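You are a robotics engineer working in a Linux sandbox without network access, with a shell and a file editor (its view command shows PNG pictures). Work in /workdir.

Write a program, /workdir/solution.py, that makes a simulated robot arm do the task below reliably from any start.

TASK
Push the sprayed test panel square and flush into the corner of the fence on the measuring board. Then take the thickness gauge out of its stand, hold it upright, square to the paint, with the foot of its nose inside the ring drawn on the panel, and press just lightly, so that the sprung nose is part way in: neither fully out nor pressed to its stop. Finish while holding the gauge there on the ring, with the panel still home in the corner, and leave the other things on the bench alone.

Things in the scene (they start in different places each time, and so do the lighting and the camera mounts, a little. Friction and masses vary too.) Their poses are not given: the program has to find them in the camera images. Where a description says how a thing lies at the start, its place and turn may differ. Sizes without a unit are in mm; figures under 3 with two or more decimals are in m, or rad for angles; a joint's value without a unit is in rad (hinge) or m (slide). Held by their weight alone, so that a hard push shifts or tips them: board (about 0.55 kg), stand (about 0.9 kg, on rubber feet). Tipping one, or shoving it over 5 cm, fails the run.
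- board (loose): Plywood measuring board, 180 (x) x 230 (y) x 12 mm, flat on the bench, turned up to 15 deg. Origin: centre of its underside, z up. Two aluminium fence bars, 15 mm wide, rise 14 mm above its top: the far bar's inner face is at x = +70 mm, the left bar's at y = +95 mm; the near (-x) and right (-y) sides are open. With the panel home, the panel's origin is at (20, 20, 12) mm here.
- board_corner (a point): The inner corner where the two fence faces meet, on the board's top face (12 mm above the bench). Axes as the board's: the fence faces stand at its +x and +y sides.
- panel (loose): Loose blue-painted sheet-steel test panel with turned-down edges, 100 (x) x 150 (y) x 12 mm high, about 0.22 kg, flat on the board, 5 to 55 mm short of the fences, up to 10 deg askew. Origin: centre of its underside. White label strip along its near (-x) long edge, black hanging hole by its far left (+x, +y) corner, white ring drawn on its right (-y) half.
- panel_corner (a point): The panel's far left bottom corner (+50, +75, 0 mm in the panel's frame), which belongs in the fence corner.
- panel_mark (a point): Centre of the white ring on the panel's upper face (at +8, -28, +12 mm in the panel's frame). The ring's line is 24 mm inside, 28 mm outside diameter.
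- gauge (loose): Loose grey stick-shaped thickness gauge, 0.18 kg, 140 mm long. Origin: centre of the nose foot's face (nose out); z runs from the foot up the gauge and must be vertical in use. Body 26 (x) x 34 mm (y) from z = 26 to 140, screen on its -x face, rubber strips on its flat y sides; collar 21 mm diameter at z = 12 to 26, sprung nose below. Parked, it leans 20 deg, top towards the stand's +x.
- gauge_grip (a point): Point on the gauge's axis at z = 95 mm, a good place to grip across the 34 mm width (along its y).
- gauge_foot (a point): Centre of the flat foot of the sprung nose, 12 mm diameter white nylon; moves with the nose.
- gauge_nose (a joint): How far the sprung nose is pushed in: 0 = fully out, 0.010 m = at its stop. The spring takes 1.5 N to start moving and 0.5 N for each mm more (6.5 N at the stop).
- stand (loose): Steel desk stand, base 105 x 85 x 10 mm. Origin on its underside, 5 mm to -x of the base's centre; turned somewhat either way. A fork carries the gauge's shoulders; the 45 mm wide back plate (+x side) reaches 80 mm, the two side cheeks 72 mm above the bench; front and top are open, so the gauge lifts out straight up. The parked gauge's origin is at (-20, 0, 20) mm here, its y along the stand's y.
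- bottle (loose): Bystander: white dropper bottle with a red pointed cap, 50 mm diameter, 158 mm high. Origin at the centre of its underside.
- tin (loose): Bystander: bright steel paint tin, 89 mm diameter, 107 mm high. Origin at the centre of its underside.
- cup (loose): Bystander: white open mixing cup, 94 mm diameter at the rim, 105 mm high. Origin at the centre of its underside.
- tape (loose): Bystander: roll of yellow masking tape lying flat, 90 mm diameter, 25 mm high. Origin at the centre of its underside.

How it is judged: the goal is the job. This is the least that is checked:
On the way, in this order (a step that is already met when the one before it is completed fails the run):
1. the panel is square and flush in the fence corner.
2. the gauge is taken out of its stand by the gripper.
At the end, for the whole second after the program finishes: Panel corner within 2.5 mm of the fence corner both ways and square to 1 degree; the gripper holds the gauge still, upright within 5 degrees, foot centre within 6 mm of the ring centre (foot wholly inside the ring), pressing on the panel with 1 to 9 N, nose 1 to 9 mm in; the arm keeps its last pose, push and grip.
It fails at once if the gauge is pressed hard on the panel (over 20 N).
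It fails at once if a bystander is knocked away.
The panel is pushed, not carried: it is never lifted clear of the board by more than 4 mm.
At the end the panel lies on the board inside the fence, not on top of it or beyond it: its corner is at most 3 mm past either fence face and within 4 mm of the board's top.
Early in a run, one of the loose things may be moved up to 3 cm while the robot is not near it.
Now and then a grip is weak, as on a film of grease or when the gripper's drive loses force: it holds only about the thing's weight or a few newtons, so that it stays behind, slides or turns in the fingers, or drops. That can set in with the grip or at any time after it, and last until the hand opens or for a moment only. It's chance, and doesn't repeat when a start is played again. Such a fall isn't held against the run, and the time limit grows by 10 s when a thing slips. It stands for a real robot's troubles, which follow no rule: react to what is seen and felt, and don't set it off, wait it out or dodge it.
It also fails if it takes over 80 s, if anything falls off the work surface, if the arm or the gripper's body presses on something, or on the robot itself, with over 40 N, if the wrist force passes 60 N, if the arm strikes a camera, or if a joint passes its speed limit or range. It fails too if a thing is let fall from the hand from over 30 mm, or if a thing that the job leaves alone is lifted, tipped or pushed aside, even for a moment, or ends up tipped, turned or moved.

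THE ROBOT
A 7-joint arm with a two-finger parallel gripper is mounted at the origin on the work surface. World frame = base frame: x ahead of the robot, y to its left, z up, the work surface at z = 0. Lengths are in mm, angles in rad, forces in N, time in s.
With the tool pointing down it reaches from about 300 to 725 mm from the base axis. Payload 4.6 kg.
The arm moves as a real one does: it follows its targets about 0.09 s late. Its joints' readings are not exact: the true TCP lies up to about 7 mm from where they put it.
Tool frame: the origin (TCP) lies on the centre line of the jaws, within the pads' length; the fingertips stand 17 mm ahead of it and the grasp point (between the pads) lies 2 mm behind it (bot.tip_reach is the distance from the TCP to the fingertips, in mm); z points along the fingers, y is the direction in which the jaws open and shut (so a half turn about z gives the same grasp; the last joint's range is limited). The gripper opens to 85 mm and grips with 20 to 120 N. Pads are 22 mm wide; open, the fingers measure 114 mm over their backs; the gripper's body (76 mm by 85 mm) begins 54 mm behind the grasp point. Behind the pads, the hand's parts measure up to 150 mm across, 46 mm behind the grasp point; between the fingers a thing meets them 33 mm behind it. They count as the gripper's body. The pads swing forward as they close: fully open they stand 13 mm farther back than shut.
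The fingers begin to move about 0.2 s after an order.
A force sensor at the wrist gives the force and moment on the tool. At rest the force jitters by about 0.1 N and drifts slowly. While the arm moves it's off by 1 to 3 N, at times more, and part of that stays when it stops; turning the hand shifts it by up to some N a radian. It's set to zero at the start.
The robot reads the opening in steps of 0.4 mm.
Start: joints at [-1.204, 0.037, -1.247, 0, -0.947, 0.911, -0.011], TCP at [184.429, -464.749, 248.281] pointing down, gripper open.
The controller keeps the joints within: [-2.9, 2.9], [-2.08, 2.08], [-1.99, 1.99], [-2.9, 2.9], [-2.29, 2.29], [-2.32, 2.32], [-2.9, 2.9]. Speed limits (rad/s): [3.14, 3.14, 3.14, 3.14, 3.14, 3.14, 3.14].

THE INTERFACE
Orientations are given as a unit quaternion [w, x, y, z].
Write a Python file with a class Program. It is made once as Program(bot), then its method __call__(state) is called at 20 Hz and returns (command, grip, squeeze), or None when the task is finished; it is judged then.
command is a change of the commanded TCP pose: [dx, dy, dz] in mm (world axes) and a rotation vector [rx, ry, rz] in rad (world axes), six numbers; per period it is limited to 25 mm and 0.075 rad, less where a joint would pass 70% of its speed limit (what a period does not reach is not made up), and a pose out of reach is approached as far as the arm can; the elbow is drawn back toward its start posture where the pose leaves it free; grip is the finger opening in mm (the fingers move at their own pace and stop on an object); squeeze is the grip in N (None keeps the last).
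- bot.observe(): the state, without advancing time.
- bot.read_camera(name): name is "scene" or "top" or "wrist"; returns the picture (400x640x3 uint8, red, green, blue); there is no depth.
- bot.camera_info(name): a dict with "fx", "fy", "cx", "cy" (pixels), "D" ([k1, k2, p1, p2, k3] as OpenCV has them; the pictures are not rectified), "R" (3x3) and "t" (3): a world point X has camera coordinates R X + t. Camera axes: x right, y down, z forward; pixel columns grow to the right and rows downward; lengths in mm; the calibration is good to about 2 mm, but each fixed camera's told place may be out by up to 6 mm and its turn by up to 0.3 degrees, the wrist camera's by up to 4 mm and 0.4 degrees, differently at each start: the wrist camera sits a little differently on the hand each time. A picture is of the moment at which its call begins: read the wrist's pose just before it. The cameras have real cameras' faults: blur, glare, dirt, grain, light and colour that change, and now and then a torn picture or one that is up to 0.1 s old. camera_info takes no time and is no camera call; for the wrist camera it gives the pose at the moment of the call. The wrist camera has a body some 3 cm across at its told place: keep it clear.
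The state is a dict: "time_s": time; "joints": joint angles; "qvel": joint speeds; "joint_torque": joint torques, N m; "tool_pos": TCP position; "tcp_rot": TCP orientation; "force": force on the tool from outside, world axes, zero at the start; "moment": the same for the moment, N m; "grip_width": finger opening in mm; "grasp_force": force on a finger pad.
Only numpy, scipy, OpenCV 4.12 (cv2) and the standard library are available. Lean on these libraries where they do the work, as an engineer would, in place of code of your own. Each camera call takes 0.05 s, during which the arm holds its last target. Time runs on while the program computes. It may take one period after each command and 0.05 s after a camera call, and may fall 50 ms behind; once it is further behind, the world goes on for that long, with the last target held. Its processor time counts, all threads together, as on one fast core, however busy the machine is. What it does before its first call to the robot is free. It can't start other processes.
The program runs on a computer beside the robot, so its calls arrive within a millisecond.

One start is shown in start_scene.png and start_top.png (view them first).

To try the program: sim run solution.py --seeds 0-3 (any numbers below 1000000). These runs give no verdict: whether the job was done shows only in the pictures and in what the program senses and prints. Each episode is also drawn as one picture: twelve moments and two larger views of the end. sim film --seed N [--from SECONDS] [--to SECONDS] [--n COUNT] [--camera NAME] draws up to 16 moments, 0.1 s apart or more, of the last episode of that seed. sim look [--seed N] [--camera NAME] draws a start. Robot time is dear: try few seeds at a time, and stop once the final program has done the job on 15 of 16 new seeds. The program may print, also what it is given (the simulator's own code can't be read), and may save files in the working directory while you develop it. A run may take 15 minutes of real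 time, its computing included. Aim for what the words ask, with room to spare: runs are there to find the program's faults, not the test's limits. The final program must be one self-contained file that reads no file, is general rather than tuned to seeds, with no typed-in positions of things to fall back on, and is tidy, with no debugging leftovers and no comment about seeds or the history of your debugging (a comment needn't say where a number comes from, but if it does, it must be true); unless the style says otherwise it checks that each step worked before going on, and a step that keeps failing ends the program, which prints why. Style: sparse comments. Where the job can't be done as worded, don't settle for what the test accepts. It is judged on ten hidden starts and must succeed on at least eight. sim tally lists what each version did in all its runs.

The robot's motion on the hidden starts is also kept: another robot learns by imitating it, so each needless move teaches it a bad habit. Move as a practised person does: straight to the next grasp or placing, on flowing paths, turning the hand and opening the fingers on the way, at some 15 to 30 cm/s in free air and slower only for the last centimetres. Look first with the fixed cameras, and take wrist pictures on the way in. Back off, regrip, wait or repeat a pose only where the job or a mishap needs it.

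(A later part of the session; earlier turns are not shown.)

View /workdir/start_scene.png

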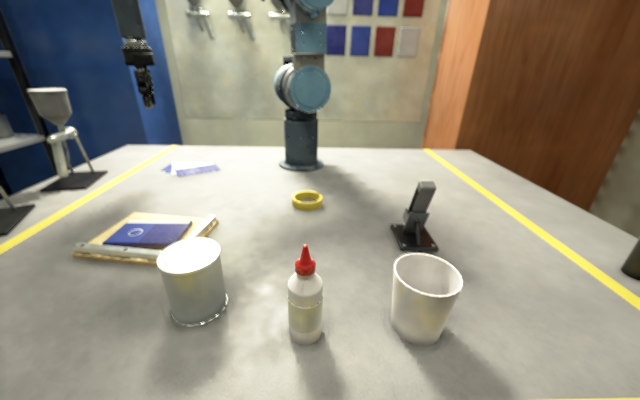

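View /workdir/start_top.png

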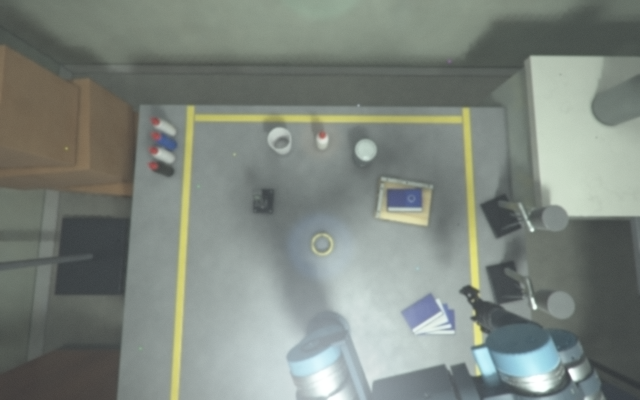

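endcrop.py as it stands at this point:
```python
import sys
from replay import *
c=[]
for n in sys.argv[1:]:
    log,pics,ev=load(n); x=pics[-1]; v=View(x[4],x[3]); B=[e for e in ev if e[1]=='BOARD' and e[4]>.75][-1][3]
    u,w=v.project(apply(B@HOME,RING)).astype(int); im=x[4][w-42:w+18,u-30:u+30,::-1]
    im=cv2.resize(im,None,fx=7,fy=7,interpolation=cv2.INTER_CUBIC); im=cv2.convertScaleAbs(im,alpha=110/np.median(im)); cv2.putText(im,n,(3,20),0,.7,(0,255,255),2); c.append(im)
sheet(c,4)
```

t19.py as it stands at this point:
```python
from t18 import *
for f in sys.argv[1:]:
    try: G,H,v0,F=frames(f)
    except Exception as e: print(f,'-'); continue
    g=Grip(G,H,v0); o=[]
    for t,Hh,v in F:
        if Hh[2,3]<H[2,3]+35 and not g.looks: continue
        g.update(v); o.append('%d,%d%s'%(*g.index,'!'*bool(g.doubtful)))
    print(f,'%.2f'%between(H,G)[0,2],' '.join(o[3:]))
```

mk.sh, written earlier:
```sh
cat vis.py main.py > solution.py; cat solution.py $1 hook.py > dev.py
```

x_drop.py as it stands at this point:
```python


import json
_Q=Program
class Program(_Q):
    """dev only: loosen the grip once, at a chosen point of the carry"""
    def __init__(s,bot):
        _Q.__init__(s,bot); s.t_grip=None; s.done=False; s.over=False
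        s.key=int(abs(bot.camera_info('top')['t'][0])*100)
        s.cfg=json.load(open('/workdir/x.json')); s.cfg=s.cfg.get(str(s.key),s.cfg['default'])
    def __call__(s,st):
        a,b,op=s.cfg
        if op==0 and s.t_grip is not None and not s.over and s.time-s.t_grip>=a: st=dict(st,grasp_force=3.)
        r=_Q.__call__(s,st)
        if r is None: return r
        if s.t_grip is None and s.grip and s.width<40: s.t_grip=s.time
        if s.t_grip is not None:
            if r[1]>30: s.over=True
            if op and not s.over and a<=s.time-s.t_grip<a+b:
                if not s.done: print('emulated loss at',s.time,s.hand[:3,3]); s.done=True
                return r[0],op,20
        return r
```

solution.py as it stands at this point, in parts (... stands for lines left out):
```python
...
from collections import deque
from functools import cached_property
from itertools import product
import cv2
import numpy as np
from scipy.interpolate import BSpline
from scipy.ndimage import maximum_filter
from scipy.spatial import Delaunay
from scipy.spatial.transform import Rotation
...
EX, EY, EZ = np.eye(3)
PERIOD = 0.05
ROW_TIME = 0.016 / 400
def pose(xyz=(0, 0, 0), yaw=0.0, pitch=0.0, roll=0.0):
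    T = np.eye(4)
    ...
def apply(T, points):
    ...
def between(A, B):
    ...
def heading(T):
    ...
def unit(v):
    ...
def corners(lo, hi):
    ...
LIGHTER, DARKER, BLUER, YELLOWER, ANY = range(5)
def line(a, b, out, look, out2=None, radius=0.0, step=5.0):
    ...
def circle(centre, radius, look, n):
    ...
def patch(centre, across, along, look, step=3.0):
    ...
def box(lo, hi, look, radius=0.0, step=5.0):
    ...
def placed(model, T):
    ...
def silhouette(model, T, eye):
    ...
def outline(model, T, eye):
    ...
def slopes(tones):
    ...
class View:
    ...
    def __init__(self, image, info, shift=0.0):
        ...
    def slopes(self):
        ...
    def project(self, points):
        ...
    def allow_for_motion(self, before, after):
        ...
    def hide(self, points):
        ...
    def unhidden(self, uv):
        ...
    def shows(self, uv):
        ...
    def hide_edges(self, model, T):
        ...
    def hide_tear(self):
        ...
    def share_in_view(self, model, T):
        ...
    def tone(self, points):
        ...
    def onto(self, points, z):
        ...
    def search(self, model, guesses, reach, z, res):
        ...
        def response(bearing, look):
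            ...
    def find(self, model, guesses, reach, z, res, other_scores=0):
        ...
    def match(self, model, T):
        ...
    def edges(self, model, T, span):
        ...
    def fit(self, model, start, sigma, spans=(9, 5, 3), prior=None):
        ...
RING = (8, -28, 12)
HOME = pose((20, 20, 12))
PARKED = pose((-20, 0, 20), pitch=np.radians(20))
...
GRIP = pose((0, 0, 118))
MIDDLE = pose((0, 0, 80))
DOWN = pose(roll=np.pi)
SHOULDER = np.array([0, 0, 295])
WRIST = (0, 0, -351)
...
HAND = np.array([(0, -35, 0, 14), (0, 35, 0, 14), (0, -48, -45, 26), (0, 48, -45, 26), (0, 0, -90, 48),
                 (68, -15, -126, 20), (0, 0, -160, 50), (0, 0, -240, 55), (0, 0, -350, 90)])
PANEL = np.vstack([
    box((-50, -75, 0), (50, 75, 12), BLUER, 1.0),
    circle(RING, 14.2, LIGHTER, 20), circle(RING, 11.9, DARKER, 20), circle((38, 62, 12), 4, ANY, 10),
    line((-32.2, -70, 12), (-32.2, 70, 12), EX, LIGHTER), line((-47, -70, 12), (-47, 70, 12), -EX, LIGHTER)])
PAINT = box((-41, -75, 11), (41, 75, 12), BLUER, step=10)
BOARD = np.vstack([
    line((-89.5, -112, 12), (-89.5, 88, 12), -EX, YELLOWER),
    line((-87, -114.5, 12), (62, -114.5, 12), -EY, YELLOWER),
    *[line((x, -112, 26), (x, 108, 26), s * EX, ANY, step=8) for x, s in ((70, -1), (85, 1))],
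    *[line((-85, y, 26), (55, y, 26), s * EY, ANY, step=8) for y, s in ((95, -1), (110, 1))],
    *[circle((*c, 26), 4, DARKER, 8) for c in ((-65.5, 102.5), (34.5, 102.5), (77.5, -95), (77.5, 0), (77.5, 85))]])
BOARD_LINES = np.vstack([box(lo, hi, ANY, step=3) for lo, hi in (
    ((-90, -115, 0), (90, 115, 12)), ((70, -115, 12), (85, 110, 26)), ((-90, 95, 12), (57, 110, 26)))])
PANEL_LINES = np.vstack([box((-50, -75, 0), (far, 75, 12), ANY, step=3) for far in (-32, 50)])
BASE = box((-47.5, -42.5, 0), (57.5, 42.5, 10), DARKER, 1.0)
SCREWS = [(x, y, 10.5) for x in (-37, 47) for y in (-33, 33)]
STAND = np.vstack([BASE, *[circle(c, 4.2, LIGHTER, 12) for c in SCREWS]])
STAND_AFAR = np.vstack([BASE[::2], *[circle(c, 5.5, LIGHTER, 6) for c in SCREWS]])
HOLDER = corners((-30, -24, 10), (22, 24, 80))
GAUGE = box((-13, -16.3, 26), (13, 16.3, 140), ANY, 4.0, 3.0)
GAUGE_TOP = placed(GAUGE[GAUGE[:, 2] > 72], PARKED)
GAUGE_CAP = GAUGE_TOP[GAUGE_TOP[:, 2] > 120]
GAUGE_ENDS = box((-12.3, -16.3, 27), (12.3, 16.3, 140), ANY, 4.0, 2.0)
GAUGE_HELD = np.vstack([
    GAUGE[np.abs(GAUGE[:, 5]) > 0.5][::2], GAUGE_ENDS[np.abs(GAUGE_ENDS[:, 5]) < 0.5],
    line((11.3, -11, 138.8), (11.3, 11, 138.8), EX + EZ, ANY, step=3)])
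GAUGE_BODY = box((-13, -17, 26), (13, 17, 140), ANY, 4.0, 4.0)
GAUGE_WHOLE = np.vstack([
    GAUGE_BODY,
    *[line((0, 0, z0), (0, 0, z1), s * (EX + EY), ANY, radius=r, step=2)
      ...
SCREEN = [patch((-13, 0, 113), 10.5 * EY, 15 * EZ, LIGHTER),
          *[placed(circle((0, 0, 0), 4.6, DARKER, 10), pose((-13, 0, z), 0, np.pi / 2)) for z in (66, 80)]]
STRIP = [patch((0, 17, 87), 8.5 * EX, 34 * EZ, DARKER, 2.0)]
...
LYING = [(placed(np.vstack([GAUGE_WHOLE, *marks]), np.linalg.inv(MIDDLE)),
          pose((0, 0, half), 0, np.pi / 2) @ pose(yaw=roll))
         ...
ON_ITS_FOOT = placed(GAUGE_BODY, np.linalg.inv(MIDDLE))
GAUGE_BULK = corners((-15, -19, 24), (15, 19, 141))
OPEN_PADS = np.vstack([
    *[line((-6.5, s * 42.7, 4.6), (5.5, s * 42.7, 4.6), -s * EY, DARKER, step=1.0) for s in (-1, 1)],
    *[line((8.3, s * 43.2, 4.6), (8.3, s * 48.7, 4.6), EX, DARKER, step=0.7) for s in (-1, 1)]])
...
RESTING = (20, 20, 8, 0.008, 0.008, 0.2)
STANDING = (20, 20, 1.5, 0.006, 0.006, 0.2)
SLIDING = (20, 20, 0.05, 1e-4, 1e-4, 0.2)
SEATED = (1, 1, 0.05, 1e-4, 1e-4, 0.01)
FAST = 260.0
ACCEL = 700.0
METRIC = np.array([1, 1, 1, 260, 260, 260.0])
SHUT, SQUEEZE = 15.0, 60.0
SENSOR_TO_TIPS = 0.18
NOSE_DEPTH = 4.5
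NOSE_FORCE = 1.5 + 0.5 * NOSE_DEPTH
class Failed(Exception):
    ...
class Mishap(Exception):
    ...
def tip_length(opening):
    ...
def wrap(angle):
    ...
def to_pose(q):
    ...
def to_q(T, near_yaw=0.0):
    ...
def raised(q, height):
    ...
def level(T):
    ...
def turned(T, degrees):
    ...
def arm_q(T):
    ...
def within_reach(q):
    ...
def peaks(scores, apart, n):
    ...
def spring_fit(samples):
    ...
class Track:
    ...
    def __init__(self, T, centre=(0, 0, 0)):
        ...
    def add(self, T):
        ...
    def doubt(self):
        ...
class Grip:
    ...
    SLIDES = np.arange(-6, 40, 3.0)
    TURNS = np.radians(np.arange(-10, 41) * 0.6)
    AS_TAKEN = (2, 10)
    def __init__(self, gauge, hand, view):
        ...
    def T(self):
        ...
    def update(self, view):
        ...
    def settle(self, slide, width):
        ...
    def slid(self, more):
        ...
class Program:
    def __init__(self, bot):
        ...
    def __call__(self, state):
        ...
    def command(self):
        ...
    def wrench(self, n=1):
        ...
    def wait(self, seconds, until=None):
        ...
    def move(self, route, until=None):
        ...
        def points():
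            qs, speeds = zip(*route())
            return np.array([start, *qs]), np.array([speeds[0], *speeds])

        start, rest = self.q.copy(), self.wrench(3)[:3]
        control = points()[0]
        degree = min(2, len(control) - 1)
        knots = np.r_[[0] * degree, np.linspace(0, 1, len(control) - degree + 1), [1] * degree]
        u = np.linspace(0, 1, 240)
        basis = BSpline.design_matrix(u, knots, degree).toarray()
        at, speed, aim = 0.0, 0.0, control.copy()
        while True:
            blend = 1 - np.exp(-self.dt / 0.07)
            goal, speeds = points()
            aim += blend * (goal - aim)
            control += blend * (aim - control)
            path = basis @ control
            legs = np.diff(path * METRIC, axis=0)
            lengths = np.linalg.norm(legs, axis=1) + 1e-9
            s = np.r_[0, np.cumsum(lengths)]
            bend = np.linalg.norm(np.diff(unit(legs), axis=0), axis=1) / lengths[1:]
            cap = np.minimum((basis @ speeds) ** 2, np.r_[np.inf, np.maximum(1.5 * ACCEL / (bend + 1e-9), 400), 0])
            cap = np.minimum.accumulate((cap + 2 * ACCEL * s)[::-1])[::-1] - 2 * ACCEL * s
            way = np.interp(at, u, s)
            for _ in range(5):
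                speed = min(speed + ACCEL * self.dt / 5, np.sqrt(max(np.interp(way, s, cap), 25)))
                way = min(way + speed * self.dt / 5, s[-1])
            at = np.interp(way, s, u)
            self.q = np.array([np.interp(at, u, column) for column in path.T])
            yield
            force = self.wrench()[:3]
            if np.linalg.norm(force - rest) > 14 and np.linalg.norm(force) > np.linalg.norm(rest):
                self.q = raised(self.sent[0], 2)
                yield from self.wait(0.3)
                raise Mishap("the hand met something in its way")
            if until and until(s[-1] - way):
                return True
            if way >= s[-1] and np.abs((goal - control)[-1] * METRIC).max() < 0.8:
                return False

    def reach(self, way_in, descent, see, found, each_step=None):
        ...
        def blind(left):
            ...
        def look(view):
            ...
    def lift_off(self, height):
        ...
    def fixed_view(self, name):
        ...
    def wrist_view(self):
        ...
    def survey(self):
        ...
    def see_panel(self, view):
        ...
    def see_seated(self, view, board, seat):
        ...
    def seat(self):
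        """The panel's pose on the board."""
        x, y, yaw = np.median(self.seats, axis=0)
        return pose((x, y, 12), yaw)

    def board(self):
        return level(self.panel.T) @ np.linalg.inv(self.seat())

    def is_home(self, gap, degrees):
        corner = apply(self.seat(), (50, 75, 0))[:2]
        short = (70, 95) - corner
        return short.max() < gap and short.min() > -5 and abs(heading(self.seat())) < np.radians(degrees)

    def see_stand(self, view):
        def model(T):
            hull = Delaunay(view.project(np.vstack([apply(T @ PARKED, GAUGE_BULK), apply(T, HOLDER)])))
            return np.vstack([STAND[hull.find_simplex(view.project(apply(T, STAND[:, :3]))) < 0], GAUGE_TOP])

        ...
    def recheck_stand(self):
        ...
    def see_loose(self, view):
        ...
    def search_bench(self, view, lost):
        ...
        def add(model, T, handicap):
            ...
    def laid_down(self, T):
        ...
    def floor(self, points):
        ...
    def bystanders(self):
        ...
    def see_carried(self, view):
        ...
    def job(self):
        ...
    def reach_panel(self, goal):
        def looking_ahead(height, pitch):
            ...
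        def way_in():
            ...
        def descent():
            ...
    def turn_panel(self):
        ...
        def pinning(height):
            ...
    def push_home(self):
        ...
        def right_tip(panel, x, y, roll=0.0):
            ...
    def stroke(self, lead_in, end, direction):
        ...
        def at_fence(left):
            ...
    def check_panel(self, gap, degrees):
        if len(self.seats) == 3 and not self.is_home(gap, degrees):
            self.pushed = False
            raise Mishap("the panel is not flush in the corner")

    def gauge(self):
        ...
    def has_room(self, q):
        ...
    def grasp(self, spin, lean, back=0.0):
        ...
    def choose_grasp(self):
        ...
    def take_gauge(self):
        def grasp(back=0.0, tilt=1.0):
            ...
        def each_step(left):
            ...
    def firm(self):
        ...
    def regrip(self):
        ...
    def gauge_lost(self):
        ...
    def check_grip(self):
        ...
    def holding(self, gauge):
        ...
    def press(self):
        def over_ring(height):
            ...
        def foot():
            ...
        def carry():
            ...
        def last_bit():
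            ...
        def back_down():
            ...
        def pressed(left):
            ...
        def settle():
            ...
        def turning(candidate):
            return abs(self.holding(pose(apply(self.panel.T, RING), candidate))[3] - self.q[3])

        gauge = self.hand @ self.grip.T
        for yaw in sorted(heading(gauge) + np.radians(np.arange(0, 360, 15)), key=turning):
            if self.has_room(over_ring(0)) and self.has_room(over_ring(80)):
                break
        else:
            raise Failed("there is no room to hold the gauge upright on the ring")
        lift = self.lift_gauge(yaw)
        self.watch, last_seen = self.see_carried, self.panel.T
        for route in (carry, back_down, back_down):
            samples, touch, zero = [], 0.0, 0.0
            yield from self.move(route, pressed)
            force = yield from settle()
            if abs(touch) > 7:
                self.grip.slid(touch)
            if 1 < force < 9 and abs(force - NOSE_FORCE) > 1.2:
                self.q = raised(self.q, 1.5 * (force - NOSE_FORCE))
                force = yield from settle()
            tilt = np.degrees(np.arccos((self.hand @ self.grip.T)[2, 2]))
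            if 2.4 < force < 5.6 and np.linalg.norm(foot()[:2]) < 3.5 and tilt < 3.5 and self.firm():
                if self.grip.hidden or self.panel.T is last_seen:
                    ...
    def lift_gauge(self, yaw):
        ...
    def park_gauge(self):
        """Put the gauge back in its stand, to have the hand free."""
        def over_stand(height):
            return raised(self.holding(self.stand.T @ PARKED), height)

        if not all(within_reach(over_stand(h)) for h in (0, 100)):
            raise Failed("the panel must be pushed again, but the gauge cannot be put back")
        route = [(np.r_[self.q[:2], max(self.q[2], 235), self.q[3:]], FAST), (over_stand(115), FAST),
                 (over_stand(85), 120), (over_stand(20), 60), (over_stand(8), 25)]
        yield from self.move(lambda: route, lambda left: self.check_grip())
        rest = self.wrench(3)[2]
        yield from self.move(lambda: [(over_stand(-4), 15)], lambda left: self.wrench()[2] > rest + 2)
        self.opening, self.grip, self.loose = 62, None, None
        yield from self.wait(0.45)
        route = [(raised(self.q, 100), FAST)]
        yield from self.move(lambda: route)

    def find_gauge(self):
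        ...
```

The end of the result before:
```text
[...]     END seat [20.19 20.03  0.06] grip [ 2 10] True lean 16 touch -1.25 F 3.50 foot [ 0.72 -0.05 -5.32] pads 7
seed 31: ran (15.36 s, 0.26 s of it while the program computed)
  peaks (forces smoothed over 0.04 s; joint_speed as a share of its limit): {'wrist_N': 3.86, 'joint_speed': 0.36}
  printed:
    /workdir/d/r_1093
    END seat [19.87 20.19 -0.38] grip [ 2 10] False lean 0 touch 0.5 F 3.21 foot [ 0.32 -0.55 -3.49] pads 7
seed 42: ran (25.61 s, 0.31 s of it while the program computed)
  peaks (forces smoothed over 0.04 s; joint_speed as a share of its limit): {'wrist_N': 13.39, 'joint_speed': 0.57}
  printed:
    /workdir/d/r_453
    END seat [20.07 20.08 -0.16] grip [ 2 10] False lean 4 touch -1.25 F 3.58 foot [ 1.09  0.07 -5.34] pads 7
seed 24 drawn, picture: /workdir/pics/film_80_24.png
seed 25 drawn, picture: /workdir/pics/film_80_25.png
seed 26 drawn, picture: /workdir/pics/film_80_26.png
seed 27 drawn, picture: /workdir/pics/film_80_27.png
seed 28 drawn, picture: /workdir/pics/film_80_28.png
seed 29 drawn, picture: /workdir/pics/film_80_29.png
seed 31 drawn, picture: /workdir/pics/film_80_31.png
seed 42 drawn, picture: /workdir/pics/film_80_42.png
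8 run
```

```bash
cd /workdir && python endcrop.py 4855 4768 3566 3471 4867 6658 1093 453; cp a.png b.png; python t18.py 4855 6658 3471 453; python t19.py 4855 6658
```

View /workdir/b.png

View /workdir/a.png

```text
4855 0.14 2,10 2,15! 2,15! 2,15! 2,15! 2,15! 2,15! 2,15! 2,15! 2,15! 2,15! 2,15! 2,15! 2,15! 2,15! 2,15! 2,15! 2,15! 2,15! 2,15! 2,15! 2,15! 2,15! 2,15!
6658 0.28 2,10! 2,10! 2,10 2,10 2,10 2,10 2,10 2,10 2,10 2,10 2,10 2,10 2,10 2,10 2,10! 2,10
```

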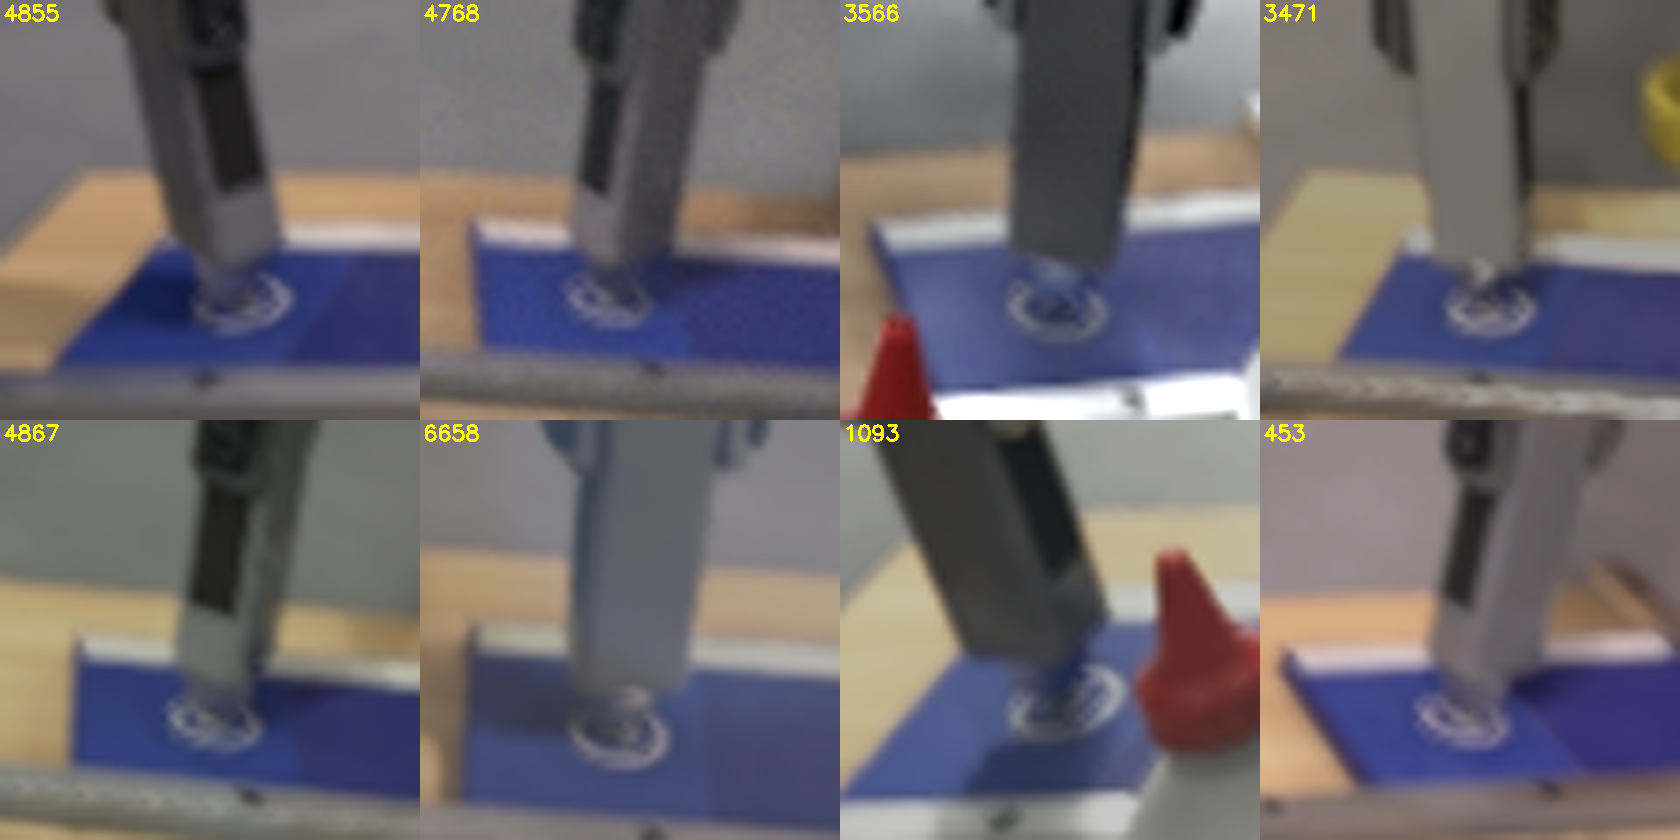

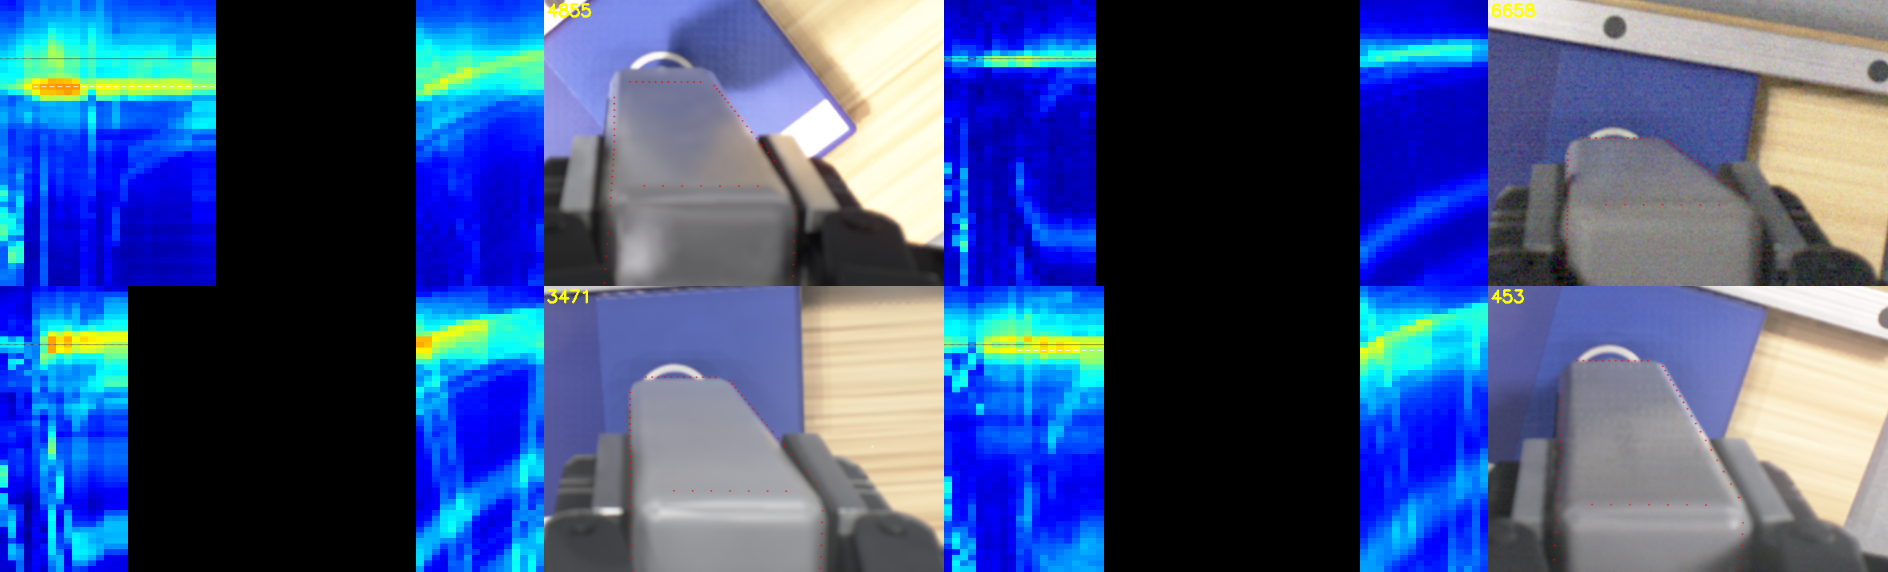

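```bash
cd /workdir && cat x_drop.py x_log.py | sed 's/_Q/_QQ/g;' > /dev/null; python - <<'EOF'
a=open('x_drop.py').read(); b=open('x_log.py').read().replace('_Q','_R')
c='''

_S=Program
class Program(_S):
    faked=False
    def check_panel(s,gap,deg):
        if s.key==4768 and s.grip and not s.faked:
            s.faked=True; s.pushed=False; raise Mishap("(emulated) the panel is not flush")
        _S.check_panel(s,gap,deg)
'''
open('x_all.py','w').write(a+b+c)
EOF
echo '{"default":[99,0.2,38],"3242":[0.0,0.4,36],"1656":[3.3,0.2,38]}' > x.json; sed -i 's/if r\[1\]>30: s.over=True/if r[1]>30 and not op: s.over=True/' x_all.py; sh mk.sh x_all.py; sim run dev.py --seeds 0,20,25; python endcrop.py 3242 1656 4768
```

View /workdir/a.png

```text
seed 0: ran (20.81 s, 0.31 s of it while the program computed)
  peaks (forces smoothed over 0.04 s; joint_speed as a share of its limit): {'wrist_N': 4.1, 'joint_speed': 0.35}
  printed:
    /workdir/d/r_3242
    emulated loss at 10.3333 [ 553.1  -144.49  128.79]
    At 11.1 s the gauge is not in the fingers.
    END seat [20.42 20.54 -0.12] grip [2 8] False lean 1 touch -4.75 F 3.45 foot [-0.94 -0.14 -9.01] pads 7
seed 20: ran (23.32 s, 0.62 s of it while the program computed)
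  peaks (forces smoothed over 0.04 s; joint_speed as a share of its limit): {'wrist_N': 7.22, 'joint_speed': 0.42}
  printed:
    /workdir/d/r_1656
    emulated loss at 13.7333 [ 620.   -292.26  168.67]
    At 14.0 s the gauge is not in the fingers.
    END seat [19.98 20.25 -0.21] grip [ 2 13] False lean 2 touch 1.75 F 3.81 foot [ 0.32 -0.58 -2.9 ] pads 7
seed 25: ran (32.62 s, 0.07 s of it while the program computed)
  peaks (forces smoothed over 0.04 s; joint_speed as a share of its limit): {'wrist_N': 14.8, 'joint_speed': 0.45}
  printed:
    /workdir/d/r_4768
    At 14.6 s (emulated) the panel is not flush.
    At 19.0 s the hand met something in its way.
    At 22.1 s the hand met something in its way.
    At 25.1 s the hand met something in its way.
    At 28.2 s the hand met something in its way.
    At 31.2 s the hand met something in its way.
    Giving up: too many mishaps
    END seat [20.07 19.72  0.04] grip [ 2 11] False lean -1 touch 0.0 F -0.69 foot [  80.77 -449.93   -0.5 ] pads 7
seed 0 drawn, picture: /workdir/pics/film_83_0.png
seed 20 drawn, picture: /workdir/pics/film_83_20.png
seed 25 drawn, picture: /workdir/pics/film_83_25.png
3 run
```

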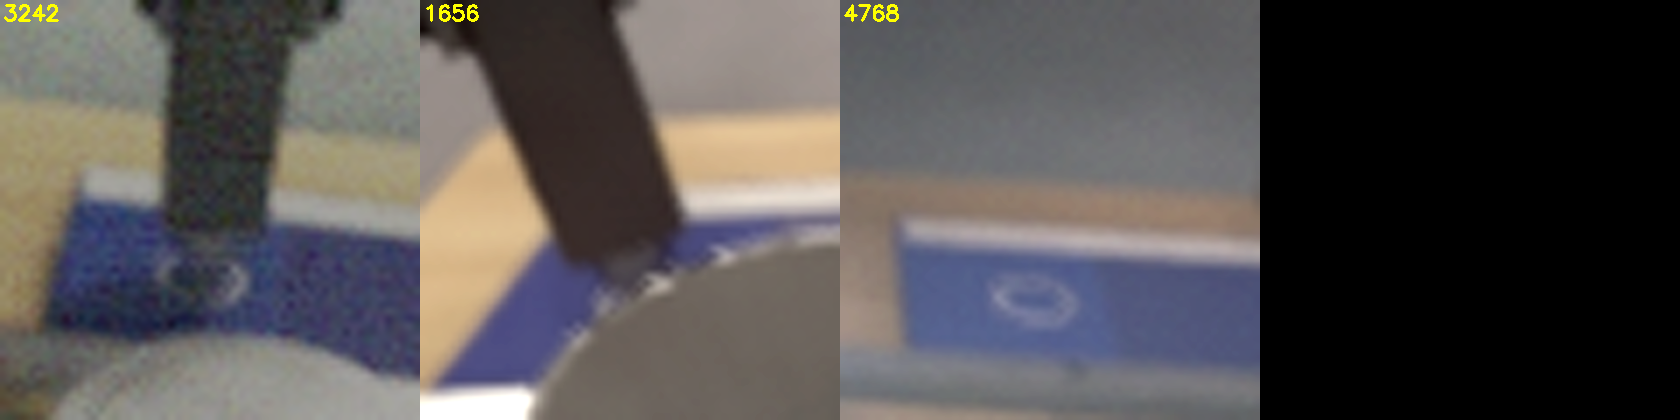

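```bash
cd /workdir && python - <<'EOF'
s=open('main.py').read()
def rep(a,b,n=1):
    global s
    assert s.count(a)==n,(a,s.count(a))
    s=s.replace(a,b)
rep('''            yield
            force = self.wrench()[:3]
''','''            yield
            if until and until(s[-1] - way):
                return True
            force = self.wrench()[:3]
''')
rep('''                raise Mishap("the hand met something in its way")
            if until and until(s[-1] - way):
                return True
''','''                raise Mishap("the hand met something in its way")
''')
rep('''lambda: [(over_stand(-4), 15)], lambda left: self.wrench()[2] > rest + 2)''','''lambda: [(over_stand(2), 12)], lambda left: self.wrench()[2] > rest + 2)''')
open('main.py','w').write(s)
EOF
sh mk.sh x_all.py; sim run dev.py --seeds 25; python endcrop.py 4768
```

View /workdir/a.png

```text
seed 25: ran (34.74 s, 0.19 s of it while the program computed)
  peaks (forces smoothed over 0.04 s; joint_speed as a share of its limit): {'wrist_N': 3.52, 'joint_speed': 0.46}
  printed:
    /workdir/d/r_4768
    At 14.5 s (emulated) the panel is not flush.
    END seat [20.09 19.75  0.14] grip [ 2 11] False lean -1 touch -0.5 F 3.29 foot [ 0.37  0.01 -4.55] pads 7
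seed 25 drawn, picture: /workdir/pics/film_84_25.png
1 run
```

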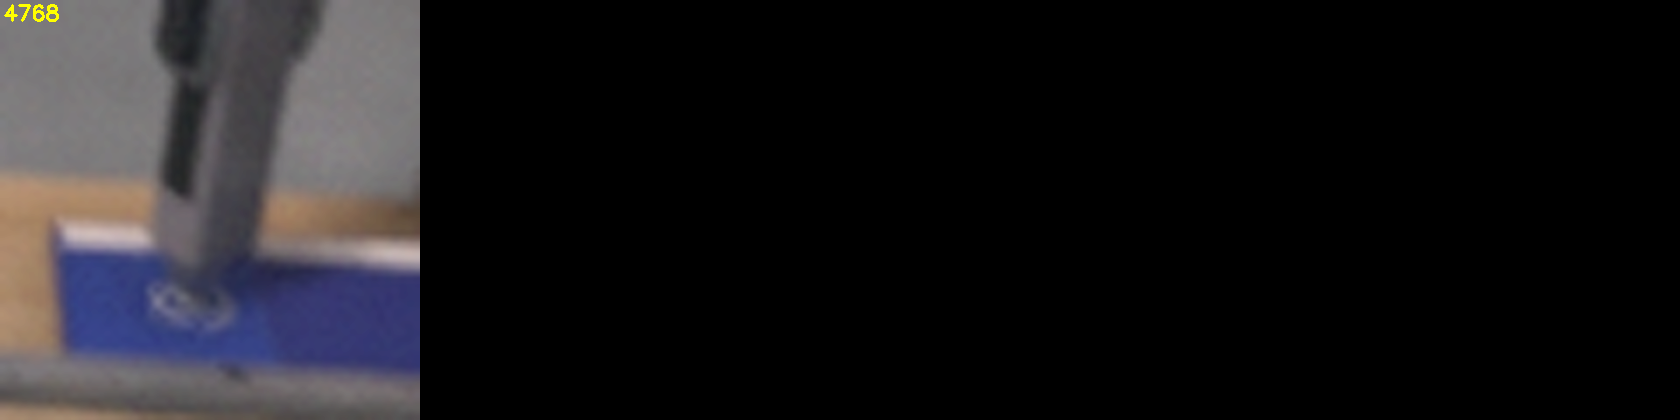

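```bash
cd /workdir && python - <<'EOF'
s=open('main.py').read()
def rep(a,b,n=1):
    global s
    assert s.count(a)==n,(a,s.count(a))
    s=s.replace(a,b)
rep('''    def is_home(self, gap, degrees):
        corner = apply(self.seat(), (50, 75, 0))[:2]
        short = (70, 95) - corner
        return short.max() < gap and short.min() > -5 and abs(heading(self.seat())) < np.radians(degrees)
''','''    def misfit(self):
        """How far the panel's corner is short of a fence, and by how many degrees it is askew."""
        short = (70, 95) - apply(self.seat(), (50, 75, 0))[:2]
        return short.max() if short.min() > -5 else np.inf, abs(np.degrees(heading(self.seat())))
''')
rep("not self.is_home(gap, degrees):","np.greater(self.misfit(), (gap, degrees)).any():")
rep('''            tilt = np.degrees(np.arccos((self.hand @ self.grip.T)[2, 2]))
            if 2.4 < force < 5.6 and np.linalg.norm(foot()[:2]) < 3.5 and tilt < 3.5 and self.firm():
''','''            off, tilt = np.linalg.norm(foot()[:2]), np.degrees(np.arccos(min((self.hand @ self.grip.T)[2, 2], 1)))
            if 2.4 < force < 5.6 and off < 3.5 and tilt < 3.5 and self.firm():
                gap, skew = self.misfit()
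                print(f"Done: panel {gap:.1f} mm short and {skew:.1f} deg askew; "
                      f"gauge pressing with {force:.1f} N, {off:.1f} mm off centre, {tilt:.1f} deg off upright.")
''')
open('main.py','w').write(s)
EOF
sh mk.sh; awk 'length>120' solution.py; python -c "import solution"; md5sum solution.py; sim run solution.py --seeds 1001-1008
```

```text
c9828291cf41a112ba759b94825da00a  solution.py
seed 1001: ran (17.43 s, 0.23 s of it while the program computed)
  peaks (forces smoothed over 0.04 s; joint_speed as a share of its limit): {'wrist_N': 3.8, 'joint_speed': 0.37}
  printed:
    Done: panel -0.2 mm short and 0.2 deg askew; gauge pressing with 4.2 N, 0.8 mm off centre, 0.1 deg off upright.
seed 1002: ran (15.64 s, 0.29 s of it while the program computed)
  peaks (forces smoothed over 0.04 s; joint_speed as a share of its limit): {'wrist_N': 7.12, 'joint_speed': 0.36}
  printed:
    Done: panel 0.1 mm short and 0.0 deg askew; gauge pressing with 3.7 N, 0.8 mm off centre, 0.5 deg off upright.
seed 1003: ran (16.36 s, 0.21 s of it while the program computed)
  peaks (forces smoothed over 0.04 s; joint_speed as a share of its limit): {'wrist_N': 3.84, 'joint_speed': 0.31}
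  printed:
    Done: panel -0.1 mm short and 0.1 deg askew; gauge pressing with 3.2 N, 0.7 mm off centre, 0.5 deg off upright.
seed 1004: ran (16.64 s, 0.34 s of it while the program computed)
  peaks (forces smoothed over 0.04 s; joint_speed as a share of its limit): {'wrist_N': 4.31, 'joint_speed': 0.44}
  printed:
    Done: panel -0.4 mm short and 0.3 deg askew; gauge pressing with 3.7 N, 0.6 mm off centre, 0.1 deg off upright.
seed 1005: ran (14.58 s, 0.13 s of it while the program computed)
  peaks (forces smoothed over 0.04 s; joint_speed as a share of its limit): {'wrist_N': 4.26, 'joint_speed': 0.39}
  printed:
    Done: panel -0.2 mm short and 0.2 deg askew; gauge pressing with 3.5 N, 0.6 mm off centre, 0.5 deg off upright.
seed 1006: ran (16.26 s, 0.31 s of it while the program computed)
  peaks (forces smoothed over 0.04 s; joint_speed as a share of its limit): {'wrist_N': 3.79, 'joint_speed': 0.35}
  printed:
    Done: panel -0.0 mm short and 0.3 deg askew; gauge pressing with 3.4 N, 0.8 mm off centre, 0.1 deg off upright.
seed 1007: ran (15.63 s, 0.18 s of it while the program computed)
  peaks (forces smoothed over 0.04 s; joint_speed as a share of its limit): {'wrist_N': 4.07, 'joint_speed': 0.34}
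  printed:
    Done: panel 0.3 mm short and 0.3 deg askew; gauge pressing with 3.6 N, 0.5 mm off centre, 0.1 deg off upright.
seed 1008: ran (27.1 s, 0.25 s of it while the program computed)
  peaks (forces smoothed over 0.04 s; joint_speed as a share of its limit): {'wrist_N': 15.44, 'joint_speed': 0.56}
  printed:
    Done: panel -0.0 mm short and 0.0 deg askew; gauge pressing with 3.5 N, 0.6 mm off centre, 0.1 deg off upright.
seed 1001 drawn, picture: /workdir/pics/film_92_1001.png
seed 1002 drawn, picture: /workdir/pics/film_92_1002.png
seed 1003 drawn, picture: /workdir/pics/film_92_1003.png
seed 1004 drawn, picture: /workdir/pics/film_92_1004.png
seed 1005 drawn, picture: /workdir/pics/film_92_1005.png
seed 1006 drawn, picture: /workdir/pics/film_92_1006.png
seed 1007 drawn, picture: /workdir/pics/film_92_1007.png
seed 1008 drawn, picture: /workdir/pics/film_92_1008.png
8 run
```

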